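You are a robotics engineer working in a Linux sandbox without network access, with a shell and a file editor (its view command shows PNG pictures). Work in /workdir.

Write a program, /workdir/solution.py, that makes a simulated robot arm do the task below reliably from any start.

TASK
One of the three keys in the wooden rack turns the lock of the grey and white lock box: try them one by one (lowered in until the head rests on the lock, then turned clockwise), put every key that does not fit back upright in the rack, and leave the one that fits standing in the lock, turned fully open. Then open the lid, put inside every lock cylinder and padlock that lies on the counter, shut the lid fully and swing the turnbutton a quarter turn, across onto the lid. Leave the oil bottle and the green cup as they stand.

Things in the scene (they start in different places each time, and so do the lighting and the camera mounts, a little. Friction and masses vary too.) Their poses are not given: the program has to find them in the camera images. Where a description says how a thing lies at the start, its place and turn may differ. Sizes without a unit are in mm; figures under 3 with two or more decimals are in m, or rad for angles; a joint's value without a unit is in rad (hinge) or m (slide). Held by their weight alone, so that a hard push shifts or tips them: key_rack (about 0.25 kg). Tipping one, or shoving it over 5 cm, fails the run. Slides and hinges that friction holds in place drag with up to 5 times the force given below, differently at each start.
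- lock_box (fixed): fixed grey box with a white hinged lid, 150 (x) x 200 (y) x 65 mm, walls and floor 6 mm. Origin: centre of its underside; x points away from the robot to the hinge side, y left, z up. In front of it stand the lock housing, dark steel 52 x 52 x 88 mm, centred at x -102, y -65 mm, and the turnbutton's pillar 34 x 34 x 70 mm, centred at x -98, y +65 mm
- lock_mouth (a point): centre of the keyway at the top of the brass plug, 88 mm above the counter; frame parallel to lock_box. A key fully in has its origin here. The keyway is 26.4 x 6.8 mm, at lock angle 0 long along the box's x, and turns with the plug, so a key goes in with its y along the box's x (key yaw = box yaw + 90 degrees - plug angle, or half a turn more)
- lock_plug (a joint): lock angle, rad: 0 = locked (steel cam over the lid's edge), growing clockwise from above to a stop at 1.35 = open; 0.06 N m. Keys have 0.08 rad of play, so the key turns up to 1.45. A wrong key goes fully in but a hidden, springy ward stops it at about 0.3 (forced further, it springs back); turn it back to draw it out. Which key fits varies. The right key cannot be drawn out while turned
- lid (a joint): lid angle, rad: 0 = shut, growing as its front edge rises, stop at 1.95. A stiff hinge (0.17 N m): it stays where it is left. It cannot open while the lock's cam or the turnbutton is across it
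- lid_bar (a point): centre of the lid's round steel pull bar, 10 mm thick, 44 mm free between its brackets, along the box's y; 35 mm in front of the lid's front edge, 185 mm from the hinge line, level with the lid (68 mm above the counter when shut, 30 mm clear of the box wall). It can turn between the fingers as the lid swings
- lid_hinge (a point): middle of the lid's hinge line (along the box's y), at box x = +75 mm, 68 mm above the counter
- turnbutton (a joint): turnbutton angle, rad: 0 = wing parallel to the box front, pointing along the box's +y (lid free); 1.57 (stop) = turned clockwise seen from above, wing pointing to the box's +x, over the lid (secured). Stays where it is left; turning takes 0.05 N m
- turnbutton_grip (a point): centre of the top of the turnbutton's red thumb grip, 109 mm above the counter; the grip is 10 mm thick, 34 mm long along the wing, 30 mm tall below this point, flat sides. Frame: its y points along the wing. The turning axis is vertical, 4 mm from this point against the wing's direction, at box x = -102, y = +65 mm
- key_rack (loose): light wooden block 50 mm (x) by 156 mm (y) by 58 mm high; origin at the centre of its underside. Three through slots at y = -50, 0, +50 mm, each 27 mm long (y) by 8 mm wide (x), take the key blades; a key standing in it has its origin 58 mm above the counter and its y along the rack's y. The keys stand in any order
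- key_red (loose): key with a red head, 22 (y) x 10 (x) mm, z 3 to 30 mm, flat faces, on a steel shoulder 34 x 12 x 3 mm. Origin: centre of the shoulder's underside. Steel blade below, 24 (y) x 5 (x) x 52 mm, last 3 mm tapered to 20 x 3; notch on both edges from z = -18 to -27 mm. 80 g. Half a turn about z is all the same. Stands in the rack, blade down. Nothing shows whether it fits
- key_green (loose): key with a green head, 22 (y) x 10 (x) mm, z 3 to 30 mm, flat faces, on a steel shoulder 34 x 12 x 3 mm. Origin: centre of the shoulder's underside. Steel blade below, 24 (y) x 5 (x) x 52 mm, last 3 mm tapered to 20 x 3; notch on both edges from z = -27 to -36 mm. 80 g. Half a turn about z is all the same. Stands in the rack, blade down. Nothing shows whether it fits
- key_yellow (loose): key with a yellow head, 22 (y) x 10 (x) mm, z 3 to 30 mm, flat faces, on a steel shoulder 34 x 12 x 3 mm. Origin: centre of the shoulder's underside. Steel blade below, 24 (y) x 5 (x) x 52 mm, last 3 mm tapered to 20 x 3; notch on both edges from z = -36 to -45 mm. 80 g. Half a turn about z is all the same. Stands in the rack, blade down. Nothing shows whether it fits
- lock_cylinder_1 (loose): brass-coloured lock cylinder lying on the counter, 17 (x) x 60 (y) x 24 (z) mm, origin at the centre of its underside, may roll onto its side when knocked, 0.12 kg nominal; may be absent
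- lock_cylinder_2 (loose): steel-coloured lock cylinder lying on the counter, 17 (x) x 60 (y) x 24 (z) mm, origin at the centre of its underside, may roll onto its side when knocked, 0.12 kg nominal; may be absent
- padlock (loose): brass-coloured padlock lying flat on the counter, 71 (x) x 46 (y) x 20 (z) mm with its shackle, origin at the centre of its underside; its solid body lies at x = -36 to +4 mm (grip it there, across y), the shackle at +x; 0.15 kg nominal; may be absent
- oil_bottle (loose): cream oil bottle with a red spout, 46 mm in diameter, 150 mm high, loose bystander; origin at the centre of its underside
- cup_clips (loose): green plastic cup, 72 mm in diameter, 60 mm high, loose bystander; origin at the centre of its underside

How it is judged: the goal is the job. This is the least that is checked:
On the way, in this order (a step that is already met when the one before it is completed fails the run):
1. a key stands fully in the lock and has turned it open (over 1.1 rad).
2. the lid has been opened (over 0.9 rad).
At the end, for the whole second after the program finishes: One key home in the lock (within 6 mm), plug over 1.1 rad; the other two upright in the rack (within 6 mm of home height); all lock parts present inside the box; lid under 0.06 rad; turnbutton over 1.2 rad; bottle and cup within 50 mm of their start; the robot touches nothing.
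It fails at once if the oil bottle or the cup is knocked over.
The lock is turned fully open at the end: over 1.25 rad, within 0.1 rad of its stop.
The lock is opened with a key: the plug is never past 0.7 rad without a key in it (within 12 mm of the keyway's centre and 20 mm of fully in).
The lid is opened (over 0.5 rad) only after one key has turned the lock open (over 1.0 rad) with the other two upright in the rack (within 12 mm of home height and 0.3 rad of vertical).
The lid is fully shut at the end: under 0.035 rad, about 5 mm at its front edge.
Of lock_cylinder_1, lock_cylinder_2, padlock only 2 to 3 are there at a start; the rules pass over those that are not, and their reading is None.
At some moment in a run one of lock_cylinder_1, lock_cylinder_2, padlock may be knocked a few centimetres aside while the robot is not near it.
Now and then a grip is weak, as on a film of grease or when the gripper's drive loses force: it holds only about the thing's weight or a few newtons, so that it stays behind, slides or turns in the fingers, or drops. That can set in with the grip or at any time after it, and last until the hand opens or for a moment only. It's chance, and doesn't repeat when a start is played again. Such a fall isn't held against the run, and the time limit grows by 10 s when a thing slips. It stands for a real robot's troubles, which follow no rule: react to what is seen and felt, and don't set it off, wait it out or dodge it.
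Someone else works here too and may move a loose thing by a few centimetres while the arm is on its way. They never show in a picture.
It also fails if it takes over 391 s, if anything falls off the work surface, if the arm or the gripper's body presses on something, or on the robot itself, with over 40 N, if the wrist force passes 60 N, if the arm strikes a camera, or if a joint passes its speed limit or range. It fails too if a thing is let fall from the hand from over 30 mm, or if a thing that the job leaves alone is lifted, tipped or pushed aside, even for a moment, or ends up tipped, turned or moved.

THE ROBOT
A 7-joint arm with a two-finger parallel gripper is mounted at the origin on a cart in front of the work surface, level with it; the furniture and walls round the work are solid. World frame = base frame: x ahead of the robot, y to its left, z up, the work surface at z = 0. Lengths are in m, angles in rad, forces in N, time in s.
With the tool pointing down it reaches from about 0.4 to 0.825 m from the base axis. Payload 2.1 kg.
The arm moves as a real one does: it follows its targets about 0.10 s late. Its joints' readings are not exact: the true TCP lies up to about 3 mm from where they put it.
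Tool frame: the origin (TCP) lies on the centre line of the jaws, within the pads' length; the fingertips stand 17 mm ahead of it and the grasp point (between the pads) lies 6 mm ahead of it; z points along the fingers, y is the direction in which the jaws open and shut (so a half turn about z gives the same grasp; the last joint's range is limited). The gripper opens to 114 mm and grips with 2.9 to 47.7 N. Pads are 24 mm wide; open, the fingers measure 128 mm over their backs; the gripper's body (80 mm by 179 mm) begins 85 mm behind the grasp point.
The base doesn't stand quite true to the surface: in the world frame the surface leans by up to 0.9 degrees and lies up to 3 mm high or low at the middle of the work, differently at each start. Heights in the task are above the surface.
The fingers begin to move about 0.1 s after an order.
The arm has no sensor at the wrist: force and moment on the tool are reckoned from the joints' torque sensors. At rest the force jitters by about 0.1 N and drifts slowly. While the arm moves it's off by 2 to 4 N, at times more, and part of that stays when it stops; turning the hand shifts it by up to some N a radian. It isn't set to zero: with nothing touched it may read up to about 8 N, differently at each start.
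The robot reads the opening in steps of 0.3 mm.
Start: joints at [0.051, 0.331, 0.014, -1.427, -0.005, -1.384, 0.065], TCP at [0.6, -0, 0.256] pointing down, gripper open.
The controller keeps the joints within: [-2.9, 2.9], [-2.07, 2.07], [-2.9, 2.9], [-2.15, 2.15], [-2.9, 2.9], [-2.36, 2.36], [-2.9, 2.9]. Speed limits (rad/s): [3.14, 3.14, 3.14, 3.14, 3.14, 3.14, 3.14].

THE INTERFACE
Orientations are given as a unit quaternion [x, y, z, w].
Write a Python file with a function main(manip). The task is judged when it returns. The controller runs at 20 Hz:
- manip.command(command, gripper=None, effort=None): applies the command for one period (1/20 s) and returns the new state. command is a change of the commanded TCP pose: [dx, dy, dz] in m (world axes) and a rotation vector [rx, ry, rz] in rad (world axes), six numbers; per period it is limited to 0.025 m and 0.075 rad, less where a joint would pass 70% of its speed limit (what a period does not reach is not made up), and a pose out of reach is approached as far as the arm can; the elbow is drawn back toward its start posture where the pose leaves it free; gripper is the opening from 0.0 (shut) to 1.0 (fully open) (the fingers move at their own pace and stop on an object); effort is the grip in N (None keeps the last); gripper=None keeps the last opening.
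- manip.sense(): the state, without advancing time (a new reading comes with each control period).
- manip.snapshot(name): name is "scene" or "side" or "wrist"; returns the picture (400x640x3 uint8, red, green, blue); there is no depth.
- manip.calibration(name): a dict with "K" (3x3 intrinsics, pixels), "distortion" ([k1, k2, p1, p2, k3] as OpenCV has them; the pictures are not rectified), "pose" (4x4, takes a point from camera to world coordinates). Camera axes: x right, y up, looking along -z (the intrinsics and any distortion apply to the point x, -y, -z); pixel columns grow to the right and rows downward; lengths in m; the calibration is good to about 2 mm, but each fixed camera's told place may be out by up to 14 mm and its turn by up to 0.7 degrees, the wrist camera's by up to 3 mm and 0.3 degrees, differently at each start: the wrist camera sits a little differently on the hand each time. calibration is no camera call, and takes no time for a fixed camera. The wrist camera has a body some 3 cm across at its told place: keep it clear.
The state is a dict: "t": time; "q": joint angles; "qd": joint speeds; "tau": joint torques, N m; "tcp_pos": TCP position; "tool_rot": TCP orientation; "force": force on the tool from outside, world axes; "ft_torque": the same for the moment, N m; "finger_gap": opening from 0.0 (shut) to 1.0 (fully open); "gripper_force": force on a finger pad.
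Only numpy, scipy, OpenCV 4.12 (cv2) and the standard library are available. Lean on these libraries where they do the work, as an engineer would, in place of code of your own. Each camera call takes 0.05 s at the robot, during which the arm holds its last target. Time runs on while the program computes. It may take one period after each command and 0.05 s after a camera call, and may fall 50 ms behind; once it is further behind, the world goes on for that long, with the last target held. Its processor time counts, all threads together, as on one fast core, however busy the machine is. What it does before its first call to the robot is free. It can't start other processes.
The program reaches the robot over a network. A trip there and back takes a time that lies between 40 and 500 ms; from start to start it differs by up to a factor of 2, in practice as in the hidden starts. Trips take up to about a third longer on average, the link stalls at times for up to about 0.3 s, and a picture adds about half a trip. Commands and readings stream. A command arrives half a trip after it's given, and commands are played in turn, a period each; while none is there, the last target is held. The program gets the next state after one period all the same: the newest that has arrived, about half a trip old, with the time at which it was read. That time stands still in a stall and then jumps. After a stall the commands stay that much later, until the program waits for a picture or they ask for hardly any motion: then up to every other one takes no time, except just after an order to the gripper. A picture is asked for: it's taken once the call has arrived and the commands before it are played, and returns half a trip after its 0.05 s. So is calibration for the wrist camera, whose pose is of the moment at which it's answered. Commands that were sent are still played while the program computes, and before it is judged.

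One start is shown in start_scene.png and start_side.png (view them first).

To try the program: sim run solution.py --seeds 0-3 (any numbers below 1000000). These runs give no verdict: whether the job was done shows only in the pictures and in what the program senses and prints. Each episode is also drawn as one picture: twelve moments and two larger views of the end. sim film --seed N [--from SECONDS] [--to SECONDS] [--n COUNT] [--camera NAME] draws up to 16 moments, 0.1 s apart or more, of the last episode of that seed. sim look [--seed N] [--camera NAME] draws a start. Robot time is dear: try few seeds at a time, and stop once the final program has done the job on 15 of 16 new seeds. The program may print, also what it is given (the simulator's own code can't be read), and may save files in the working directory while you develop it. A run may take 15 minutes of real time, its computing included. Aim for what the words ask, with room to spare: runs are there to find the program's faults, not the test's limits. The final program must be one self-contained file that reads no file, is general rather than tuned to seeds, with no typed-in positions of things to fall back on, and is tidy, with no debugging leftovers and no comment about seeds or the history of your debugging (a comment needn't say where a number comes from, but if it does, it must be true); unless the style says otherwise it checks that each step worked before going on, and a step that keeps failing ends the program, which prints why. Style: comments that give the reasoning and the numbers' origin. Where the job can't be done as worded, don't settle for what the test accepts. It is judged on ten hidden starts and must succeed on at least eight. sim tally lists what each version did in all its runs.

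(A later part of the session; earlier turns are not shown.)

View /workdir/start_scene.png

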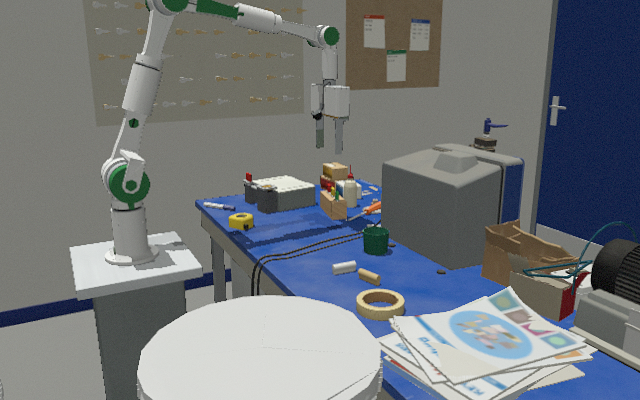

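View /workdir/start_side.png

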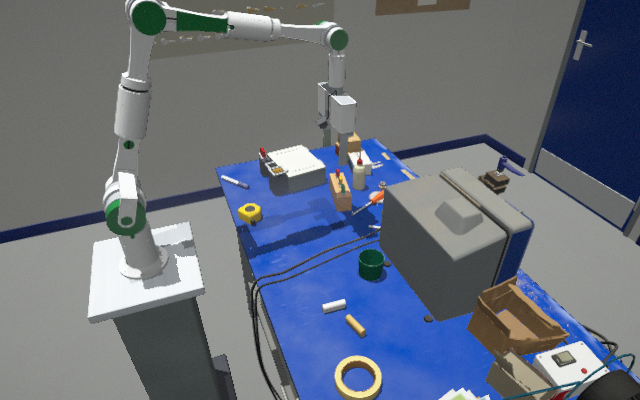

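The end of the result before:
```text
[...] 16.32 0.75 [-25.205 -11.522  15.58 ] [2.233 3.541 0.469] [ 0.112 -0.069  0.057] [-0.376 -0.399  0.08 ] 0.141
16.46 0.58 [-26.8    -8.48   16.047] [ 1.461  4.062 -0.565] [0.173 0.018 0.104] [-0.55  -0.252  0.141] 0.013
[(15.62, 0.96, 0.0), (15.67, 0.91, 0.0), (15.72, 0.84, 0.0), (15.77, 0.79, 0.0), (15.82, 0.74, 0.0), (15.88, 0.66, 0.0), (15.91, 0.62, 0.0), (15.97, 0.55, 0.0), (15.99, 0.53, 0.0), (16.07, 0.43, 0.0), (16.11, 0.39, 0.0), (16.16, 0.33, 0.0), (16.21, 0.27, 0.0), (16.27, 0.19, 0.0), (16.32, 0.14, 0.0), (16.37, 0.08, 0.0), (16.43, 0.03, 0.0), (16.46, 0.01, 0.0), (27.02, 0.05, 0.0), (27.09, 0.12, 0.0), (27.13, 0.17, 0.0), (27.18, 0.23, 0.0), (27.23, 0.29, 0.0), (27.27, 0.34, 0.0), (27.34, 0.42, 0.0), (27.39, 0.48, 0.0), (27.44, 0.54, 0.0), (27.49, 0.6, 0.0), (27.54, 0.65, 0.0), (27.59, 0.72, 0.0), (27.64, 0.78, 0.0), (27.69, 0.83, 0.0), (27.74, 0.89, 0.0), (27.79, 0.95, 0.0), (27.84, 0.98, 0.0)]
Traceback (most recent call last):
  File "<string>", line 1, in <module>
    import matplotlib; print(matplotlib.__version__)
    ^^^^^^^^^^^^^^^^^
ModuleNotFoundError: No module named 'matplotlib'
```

```bash
cd /workdir; cat > t3.py <<'E'
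import pickle,numpy as np,cv2
from scipy.spatial.transform import Rotation as R
from scipy.optimize import least_squares
np.set_printoptions(precision=4,suppress=True,linewidth=170)
def pose(p,r):
    T=np.eye(4);T[:3,:3]=r.as_matrix();T[:3,3]=p;return T
def proj(P,C,cal):
    c=(P-C[:3,3])@C[:3,:3];x=c[:,0]/-c[:,2];y=c[:,1]/c[:,2];f=1+cal['distortion'][0]*(x*x+y*y);K=cal['K']
    return np.c_[K[0,0]*x*f+K[0,2],K[1,1]*y*f+K[1,2]]
rows=[]
for k,(bx,by,yaw) in {1:(.4425,.22,-.17),2:(.4369,.2171,.04)}.items():
    cal,M,out,log=pickle.load(open(f'd/p2_{k}.pkl','rb'))
    row=[]
    for im,s in out[2:5]:
        C=pose(s['tcp_pos'],R.from_quat(s['tool_rot']))@M
        g=np.mgrid[0:600,0:600].reshape(2,-1).T
        L=np.c_[(300-g[:,0])*.00015,(300-g[:,1])*.00015,np.zeros(len(g))]
        P=R.from_euler('z',yaw).apply(L)+[bx,by,.088]
        uv=proj(P,C,cal).astype('f4').reshape(600,600,2)
        row.append(cv2.remap(im,uv,None,cv2.INTER_CUBIC))
    rows.append(np.hstack(row))
cv2.imwrite('z.png',np.vstack(rows)[...,::-1])
E
python3 t3.py
```

View /workdir/z.png

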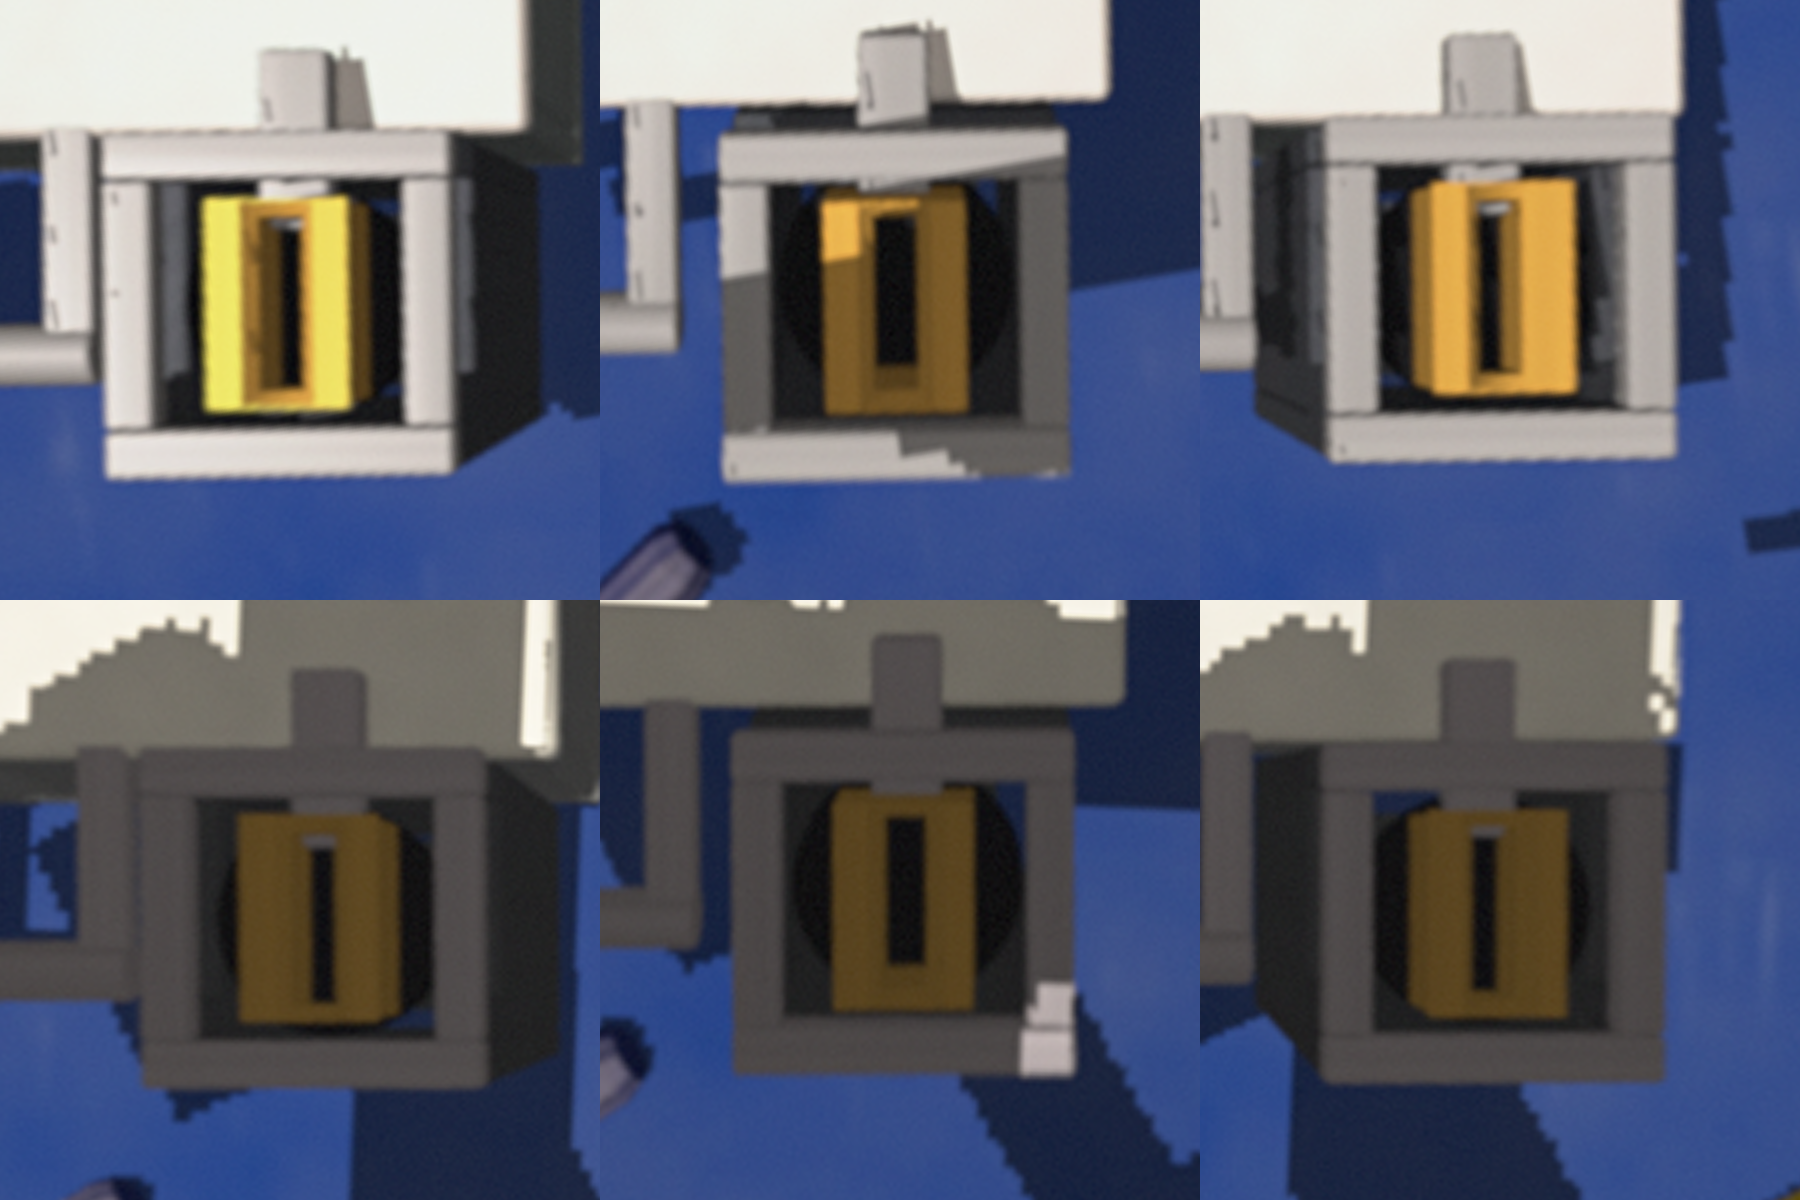

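```bash
cd /workdir; mkdir -p src; cat > src/10_head.py <<'E'
"""Find the key that opens the lock box, stow the lock parts in the box and secure its lid.

Everything is measured with the wrist camera, by fitting edge models to its pictures. Poses are
kept in the frame of the joint readings, so the arm's own slowly varying error cancels between
looking and reaching. Lengths are in m, angles in rad, forces in N.
"""
from collections import namedtuple

import cv2
import numpy as np
from scipy.ndimage import gaussian_filter1d
from scipy.optimize import least_squares
from scipy.spatial.transform import Rotation

cv2.setNumThreads(1)

UP = np.array([0.0, 0.0, 1.0])
PERIOD = 0.05

# The hand, from the task sheet.
MAX_GAP = 0.114
TIP = 0.017                 # fingertips ahead of the TCP
MAX_GRIP = 47.0

# The box in its own frame. From the task sheet:
MOUTH = np.array([-0.102, -0.065, 0.088])
HINGE = np.array([0.075, 0.0, 0.068])
BAR_RADIUS = 0.185
BUTTON_AXIS = np.array([-0.102, 0.065, 0.109])      # level with the top of the thumb grip
BOX_FLOOR = 0.006
# Measured in wrist pictures:
LID_TOP = 0.071
HOUSING_BORE = 0.036
PLUG_SIZE = (0.0324, 0.022)

# The rack and the keys, from the task sheet.
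RACK_SIZE = (0.050, 0.156, 0.058)
SLOTS = (-0.050, 0.0, 0.050)
BLADE = 0.052
HEAD_TOP = 0.030


class Failure(Exception):
    """A step kept failing; the message says which and why."""


# ---------------------------------------------------------------- geometry

def pose(position, rotvec=(0, 0, 0)):
    matrix = np.eye(4)
    matrix[:3, :3] = Rotation.from_rotvec(rotvec).as_matrix()
    matrix[:3, 3] = position
    return matrix


def flat_pose(position, yaw):
    return pose(position, (0, 0, yaw))


def apply(matrix, points):
    return np.asarray(points, float) @ matrix[:3, :3].T + matrix[:3, 3]


def yaw_of(matrix):
    return np.arctan2(matrix[1, 0], matrix[0, 0])


def nearest_turn(angle, wanted, period=np.pi):
    """The angle nearest to `wanted` that equals `angle` modulo `period`."""
    return angle + period * np.round((wanted - angle) / period)


def hand_pose(frame, point, yaw):
    """TCP at `point` of `frame`, fingers down that frame's z, turned by `yaw` about it."""
    return frame @ flat_pose(point, yaw) @ pose((0, 0, 0), (np.pi, 0, 0))


def shifted(matrix, offset):
    return pose(offset) @ matrix


def corners(low, high):
    return np.array([(x, y, z) for x in (low[0], high[0]) for y in (low[1], high[1])
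                     for z in (low[2], high[2])])


def lid_frame(angle):
    """Takes points of the shut lid to where they are at this lid angle, in the box frame."""
    return pose(HINGE, (0, angle, 0)) @ pose(-HINGE)


def bar_point(angle):
    return apply(lid_frame(angle), HINGE - (BAR_RADIUS, 0, 0))

E
cat > src/20_vision.py <<'E'

# ---------------------------------------------------------------- pictures

# Weights on red, green, blue. The counter is blue, so red alone shows pale things against it,
# and red minus blue shows wood and brass against both the counter and grey steel.
PALE = (1.0, 0.0, 0.0)
WARM = (1.0, 0.0, -1.0)
BODY_ROW = 345              # below this picture row the gripper's body and carriages can show


class Camera:
    """The wrist camera: its lens, and its mount on the hand as told and as refined."""

    def __init__(self, calibration, tool):
        self.matrix = np.array(calibration["K"], float)
        self.distortion = np.array(calibration["distortion"], float)
        self.told_mount = np.linalg.inv(tool) @ np.array(calibration["pose"], float)
        self.mount = self.told_mount

    def pixels(self, local):
        """Pixels of points in camera coordinates. The radius is capped outside the picture,
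        where the distortion polynomial would fold points back in."""
        depth = np.maximum(-local[..., 2], 0.01)
        x, y = local[..., 0] / depth, -local[..., 1] / depth
        k1, k2, p1, p2, k3 = self.distortion
        r2 = np.minimum(x * x + y * y, 1.2)
        gain = 1 + r2 * (k1 + r2 * (k2 + r2 * k3))
        x, y = (x * gain + 2 * p1 * x * y + p2 * (r2 + 2 * x * x),
                y * gain + 2 * p2 * x * y + p1 * (r2 + 2 * y * y))
        (fx, _, cx), (_, fy, cy), _ = self.matrix
        return np.stack([fx * x + cx, fy * y + cy], -1)


class View:
    """One wrist picture with the hand's pose; `clear` marks the pixels the hand doesn't hide."""

    def __init__(self, camera, image, tool, gap):
        self.camera, self.tool, self.gap = camera, tool, gap
        self.image = image.astype(np.float32)
        self.clear = np.ones(image.shape[:2], np.uint8)
        self.clear[BODY_ROW:] = 0
        for side in (-1, 1):    # a finger as a wedge, a little larger than it shows
            tip = corners((-0.013, gap / 2 - 0.002, TIP), (0.014, gap / 2 + 0.010, TIP + 0.002))
            root = corners((-0.013, gap / 2 - 0.002, -0.07), (0.018, gap / 2 + 0.022, -0.06))
            self.hide(apply(tool, np.vstack([tip, root]) * (1, side, 1)))

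    def eye(self):
        return self.tool @ self.camera.mount

    def project(self, points, mount=None):
        eye = self.eye() if mount is None else self.tool @ mount
        return self.camera.pixels((points - eye[:3, 3]) @ eye[:3, :3])

    def outline(self, points):
        """Mask of the convex hull of these world points."""
        mask = np.zeros_like(self.clear)
        hull = cv2.convexHull(np.round(self.project(points)).astype(np.int32))
        return cv2.fillConvexPoly(mask, hull, 1)

    def hide(self, points):
        self.clear &= 1 - self.outline(points)

    def sample(self, pixels):
        """Colours at an (n, m, 2) array of pixels, and which of them are in clear view."""
        pixels = pixels.astype(np.float32)
        return (cv2.remap(self.image, pixels, None, cv2.INTER_LINEAR),
                cv2.remap(self.clear, pixels, None, cv2.INTER_NEAREST) > 0)

    def plan(self, frame, half_x, half_y, step):
        """The picture redrawn on the xy plane of `frame` (columns along x, rows along y):
        colours, which cells are in clear view, and the cells' coordinates in that frame."""
        x, y = np.meshgrid(np.arange(-half_x, half_x + step / 2, step),
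                           np.arange(-half_y, half_y + step / 2, step))
        cells = np.stack([x, y, np.zeros_like(x)], -1)
        return *self.sample(self.project(apply(frame, cells))), cells

    def ground(self, height):
        """Level frame at this height, centred where the optical axis meets it."""
        eye = self.eye()
        return pose(eye[:3, 3] + eye[:3, 2] * (height - eye[2, 3]) / eye[2, 2])


def not_blue(colours):
    """True off the counter: its red is under 0.6 of its blue, in the light or in shadow."""
    return colours[..., 0] > 0.8 * colours[..., 2]


def warmth(colours):
    """Above zero for wood and brass, zero for grey, below for the counter, in any light."""
    return (colours[..., 0] - colours[..., 2]) / (colours[..., 0] + colours[..., 2] + 20)


def search_rectangle(score, seen, size, step, yaws):
    """Best place for a rectangle that is high in `score` inside and low just outside:
    returns its contrast, (column, row) and yaw."""
    rim = 0.008
    score = np.where(seen, score, 0).astype(np.float32)
    reach = int(np.hypot(*size) / 2 / step + rim / step) + 2
    x, y = np.meshgrid(*[np.arange(-reach, reach + 1) * step] * 2)
    best = (-np.inf, None, None)
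    for yaw in yaws:
        c, s = np.cos(yaw), np.sin(yaw)
        outside = np.maximum(abs(c * x + s * y) - size[0] / 2, abs(c * y - s * x) - size[1] / 2)
        inner, outer = outside <= 0, (outside > 0) & (outside < rim)
        edge = inner & (outside > -rim)
        kernel = 0.5 * inner / inner.sum() + 0.5 * edge / edge.sum() - 0.7 * outer / outer.sum()
        response = cv2.filter2D(score, -1, kernel.astype(np.float32),
                                borderType=cv2.BORDER_CONSTANT)
        _, peak, _, cell = cv2.minMaxLoc(response)
        if peak > best[0]:
            best = (peak, cell, yaw)
    return best


# ---------------------------------------------------------------- edge models

# Points along a thing's edges, a step inwards from each (the side that is higher in the
# channel), a step along the edge, and the channel's weights.
Edges = namedtuple("Edges", "points inward along channel")


def line(start, end, inward, channel, spacing=0.004):
    start, end = np.array(start, float), np.array(end, float)
    length = np.linalg.norm(end - start)
    count = max(3, int(length / spacing))
    share = (np.arange(count) + 1.0) / (count + 1)      # corners are rounded: leave them out
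    return Edges(start + share[:, None] * (end - start),
                 *(np.tile(v, (count, 1)) for v in (np.multiply(inward, 1e-3),
                                                    (end - start) * 1e-3 / length, channel)))


def join(parts):
    return Edges(*map(np.concatenate, zip(*parts)))


def moved(edges, matrix):
    turn = matrix[:3, :3].T
    return Edges(apply(matrix, edges.points), edges.inward @ turn, edges.along @ turn,
                 edges.channel)


def rectangle(centre, size, channel, spacing=0.004, sign=1):
    """The four sides of a level rectangle, in the order +x, -x, +y, -y."""
    half, sides = np.array([size[0] / 2, size[1] / 2, 0]), []
    for normal in np.array([(1, 0, 0), (-1, 0, 0), (0, 1, 0), (0, -1, 0)]):
        middle, span = centre + normal * half, (1 - abs(normal)) * half
        sides.append(line(middle - span, middle + span, -sign * normal, channel, spacing))
    return sides


def match_edges(view, edges, reach, least=4.0):
    """Look up to `reach` pixels across each edge point (world frame) for the steepest rise
    inwards. Returns which points are in view, which were found, where, and the normals."""
    at = view.project(edges.points)
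    along = view.project(edges.points + edges.along) - at
    along /= np.linalg.norm(along, axis=1, keepdims=True) + 1e-9
    normal = along[:, ::-1] * (1, -1)
    normal *= np.sign(np.sum(normal * (view.project(edges.points + edges.inward) - at), 1))[:, None]
    offsets = np.arange(-reach - 1.5, reach + 1.6, 0.5)
    across = at[:, None] + offsets[:, None] * normal[:, None]
    strips = [view.sample(across + side * along[:, None]) for side in (-1.5, 0, 1.5)]
    profile = np.einsum("nmc,nc->nm", np.mean([s[0] for s in strips], 0), edges.channel)
    slope = gaussian_filter1d(profile, 1.4, axis=1, order=1, mode="nearest") * 2
    rows, peak = np.arange(len(at)), np.argmax(slope[:, 2:-2], 1) + 2
    before, top, after = (slope[rows, peak + k] for k in (-1, 0, 1))
    in_view = strips[1][1].all(1)
    found = in_view & (top > least) & (top >= before) & (top >= after)
    fraction = 0.5 * (after - before) / np.maximum(2 * top - before - after, 1e-6)
    shift = offsets[peak] + 0.5 * np.clip(fraction, -1, 1)
    return in_view, found, at + shift[:, None] * normal, normal


def fit_edges(views, model, spread, reaches, mount=lambda x: None):
    """Fit parameters x (prior: zero, give or take `spread`) so that the world edges
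    model(x, view) fall on the pictures' edges, searching ever more narrowly. Blur and gamma
    make bright faces look larger, so one such margin is fitted along with x.
    Returns x and the share of the visible edge points that lie within a pixel."""
    spread = np.append(spread, 0.3)
    z = np.zeros(len(spread))
    camera = views[0].camera
    for reach in reaches:
        x = (z * spread)[:-1]
        if mount(x) is not None:
            camera.mount = mount(x)
        matches = [match_edges(view, model(x, view), reach) for view in views]

        def misses(z):
            x, margin = (z * spread)[:-1], z[-1] * spread[-1]
            return np.concatenate([
                np.sum((view.project(model(x, view).points[found], mount(x)) - at[found])
                       * normal[found], 1) - margin
                for view, (_, found, at, normal) in zip(views, matches)])

        def residuals(z):
            """Cauchy loss on the edges, as shadows make false ones; none on the prior. The
            points of one edge err together, so each counts as if good to only a pixel."""
            miss, scale = misses(z), max(0.4, reach / 5)
            return np.append(np.sign(miss) * scale * np.sqrt(np.log1p((miss / scale) ** 2)), z)

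        z = least_squares(residuals, z, method="lm", max_nfev=6 * (len(z) + 1), ftol=1e-3).x
    x = (z * spread)[:-1]
    if mount(x) is not None:
        camera.mount = mount(x)
    visible = sum(match[0].sum() for match in matches)
    return x, np.sum(abs(misses(z)) < 1) / max(visible, 20)


def nudged(frame, x):
    """`frame` moved by x[:3] and turned by x[3:6], both in its own axes."""
    return frame @ pose(x[:3], x[3:6])


# ---------------------------------------------------------------- the box

LID_EDGES = join(rectangle(np.array([0, 0, LID_TOP]), (0.150, 0.200), PALE, 0.008))
HOUSING_EDGES = join(rectangle(MOUTH, (0.052, 0.052), PALE, 0.003)[1:]
                     + rectangle(MOUTH, (HOUSING_BORE, HOUSING_BORE), PALE, 0.003, sign=-1))
BOX_EDGES = join([LID_EDGES, HOUSING_EDGES])


def find_box(view):
    """The shut box from one overhead picture: search for the lid, then fit the edges."""
    frame, step = view.ground(LID_TOP), 0.003
    colours, seen, cells = view.plan(frame, 0.21, 0.27, step)
    white = not_blue(colours) * (abs(warmth(colours)) < 0.12) * np.minimum(colours[..., 0] / 130, 1)
    _, (column, row), yaw = search_rectangle(white, seen, (0.150, 0.200), step,
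                                             np.arange(-0.7, 0.71, 0.05))
    rough = flat_pose(apply(frame, cells[row, column]) - LID_TOP * UP, yaw)
    x, share = fit_edges([view], lambda x, _: moved(BOX_EDGES, nudged(rough, x)),
                         [0.02, 0.02, 0.004, 0.005, 0.005, 0.1], (12, 6, 3))
    return nudged(rough, x) if share > 0.45 else None


def calibrate_on_box(views, box):
    """Fit the box and the camera's mount together. The views are taken with the hand turned
    different ways, which is what tells an error of the mount from one of the box."""
    told = views[0].camera.told_mount
    x, share = fit_edges(views, lambda x, _: moved(BOX_EDGES, nudged(box, x)),
                         [0.005] * 3 + [0.01, 0.01, 0.02] + [0.0015] * 3 + [0.003] * 3,
                         (9, 5, 3, 2), mount=lambda x: nudged(told, x[6:]))
    return nudged(box, x), share

E
cat > lib.py <<'E'
import glob,pickle
exec(''.join(open(f).read() for f in sorted(glob.glob('/workdir/src/[0-9]*.py'))))
np.set_printoptions(precision=4,suppress=True,linewidth=170)
def TT(s):
    return pose(s['tcp_pos'],Rotation.from_quat(s['tool_rot']).as_rotvec())
def draw(v,P=None,k=2,mask=True):
    im=v.image.astype('u1')[...,::-1].copy()
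    im=cv2.resize(im,None,fx=k,fy=k,interpolation=cv2.INTER_CUBIC)
    if mask:
        cs,_=cv2.findContours(cv2.resize(v.clear,None,fx=k,fy=k,interpolation=cv2.INTER_NEAREST),cv2.RETR_LIST,cv2.CHAIN_APPROX_NONE);cv2.drawContours(im,cs,-1,(255,255,0),1)
    if P is not None:
        for u in v.project(P): 
            if abs(u).max()<2000: cv2.circle(im,tuple(np.round(((u+.5)*k-.5)*16).astype(int)),20,(255,0,255),-1,cv2.LINE_AA,4)
    return im
def sheet(ims,n,f='z.png'):
    ims=list(ims)
    while len(ims)%n: ims.append(np.zeros_like(ims[0]))
    cv2.imwrite(f,np.vstack([np.hstack(ims[i:i+n]) for i in range(0,len(ims),n)]))
E
cat > t4.py <<'E'
from lib import *
import time
ims=[]
for k in (0,1,2):
    cal,M,out,log=pickle.load(open(f'd/p2_{k}.pkl','rb'))
    cam=Camera(cal,cal['pose']@np.linalg.inv(M))
    V=[View(cam,im,TT(s),s['finger_gap']*MAX_GAP) for im,s in out]
    t=time.time();b=find_box(V[0]);print(time.time()-t,b[:3,3],yaw_of(b),apply(b,MOUTH))
    for sel in ([0,2,3,4],[0,1,3,5],[0,1,2,3,4,5,6],[0,2,4]):
        cam.mount=cam.told_mount
        t=time.time();b2,sh=calibrate_on_box([V[i] for i in sel],b)
        d=np.linalg.inv(cam.told_mount)@cam.mount
        print(round(time.time()-t,2),round(sh,2),apply(b2,MOUTH),Rotation.from_matrix(b2[:3,:3]).as_rotvec(),d[:3,3],Rotation.from_matrix(d[:3,:3]).as_rotvec())
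    if k: ims+=[draw(V[i],apply(b2,BOX_EDGES.points),k=1.5) for i in (0,3,6)]
sheet(ims,2)
E
python3 t4.py
```

View /workdir/z.png

```text
0.08296680450439453 [0.5921 0.2044 0.0002] 0.1914077110736445 [0.5047 0.1215 0.0889]
0.09 0.87 [0.5046 0.1197 0.0898] [-0.0066  0.0021  0.1883] [0.0011 0.0012 0.0002] [-0.0021 -0.0021 -0.0039]
0.1 0.86 [0.5036 0.1207 0.0918] [-0.0143  0.0206  0.1832] [ 0.0009 -0.0001 -0.0001] [-0.0019 -0.0016 -0.0085]
0.2 0.82 [0.504  0.1204 0.0906] [-0.013   0.0163  0.1825] [ 0.0013 -0.0009 -0.0002] [ 0.0018 -0.0009 -0.0088]
0.06 0.9 [0.5048 0.1198 0.0897] [-0.0087  0.0045  0.1897] [0.0006 0.0011 0.0002] [-0.0018 -0.003  -0.0031]
0.0648646354675293 [0.5531 0.2686 0.0017] -0.15505506613414038 [0.4424 0.2201 0.0898]
0.08 0.95 [0.4437 0.2215 0.0913] [ 0.0049  0.0072 -0.1571] [0.     0.001  0.0001] [-0.0004  0.0037 -0.0025]
0.08 0.96 [0.4438 0.2216 0.0911] [ 0.0078  0.0068 -0.1555] [0.0002 0.0012 0.0001] [-0.0003  0.005   0.0003]
0.14 0.91 [0.4437 0.2215 0.0912] [ 0.0057  0.0072 -0.1568] [0.0001 0.0012 0.0001] [-0.0006  0.0046 -0.0011]
0.06 0.95 [0.4436 0.2215 0.0913] [ 0.0014  0.006  -0.1559] [-0.0004  0.0012  0.0002] [-0.001   0.0026 -0.0019]
0.0634305477142334 [ 0.5348  0.2863 -0.0008] 0.04433091286801191 [0.4355 0.2167 0.0869]
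0.08 0.83 [0.4347 0.2167 0.0859] [ 0.0043 -0.0076  0.043 ] [-0.0004 -0.0017 -0.0004] [ 0.003  -0.0009 -0.0005]
0.08 0.87 [0.435  0.2166 0.0865] [ 0.0048 -0.006   0.0465] [ 0.0002 -0.0017 -0.0004] [0.0026 0.0011 0.0029]
0.13 0.82 [0.4348 0.2166 0.0858] [-0.0029 -0.0111  0.0439] [-0.0006 -0.0018 -0.0004] [ 0.0033 -0.0015 -0.0003]
0.06 0.86 [0.4347 0.2166 0.0859] [ 0.0013 -0.0097  0.0447] [-0.0008 -0.0015 -0.0003] [ 0.0023 -0.002   0.0001]
```

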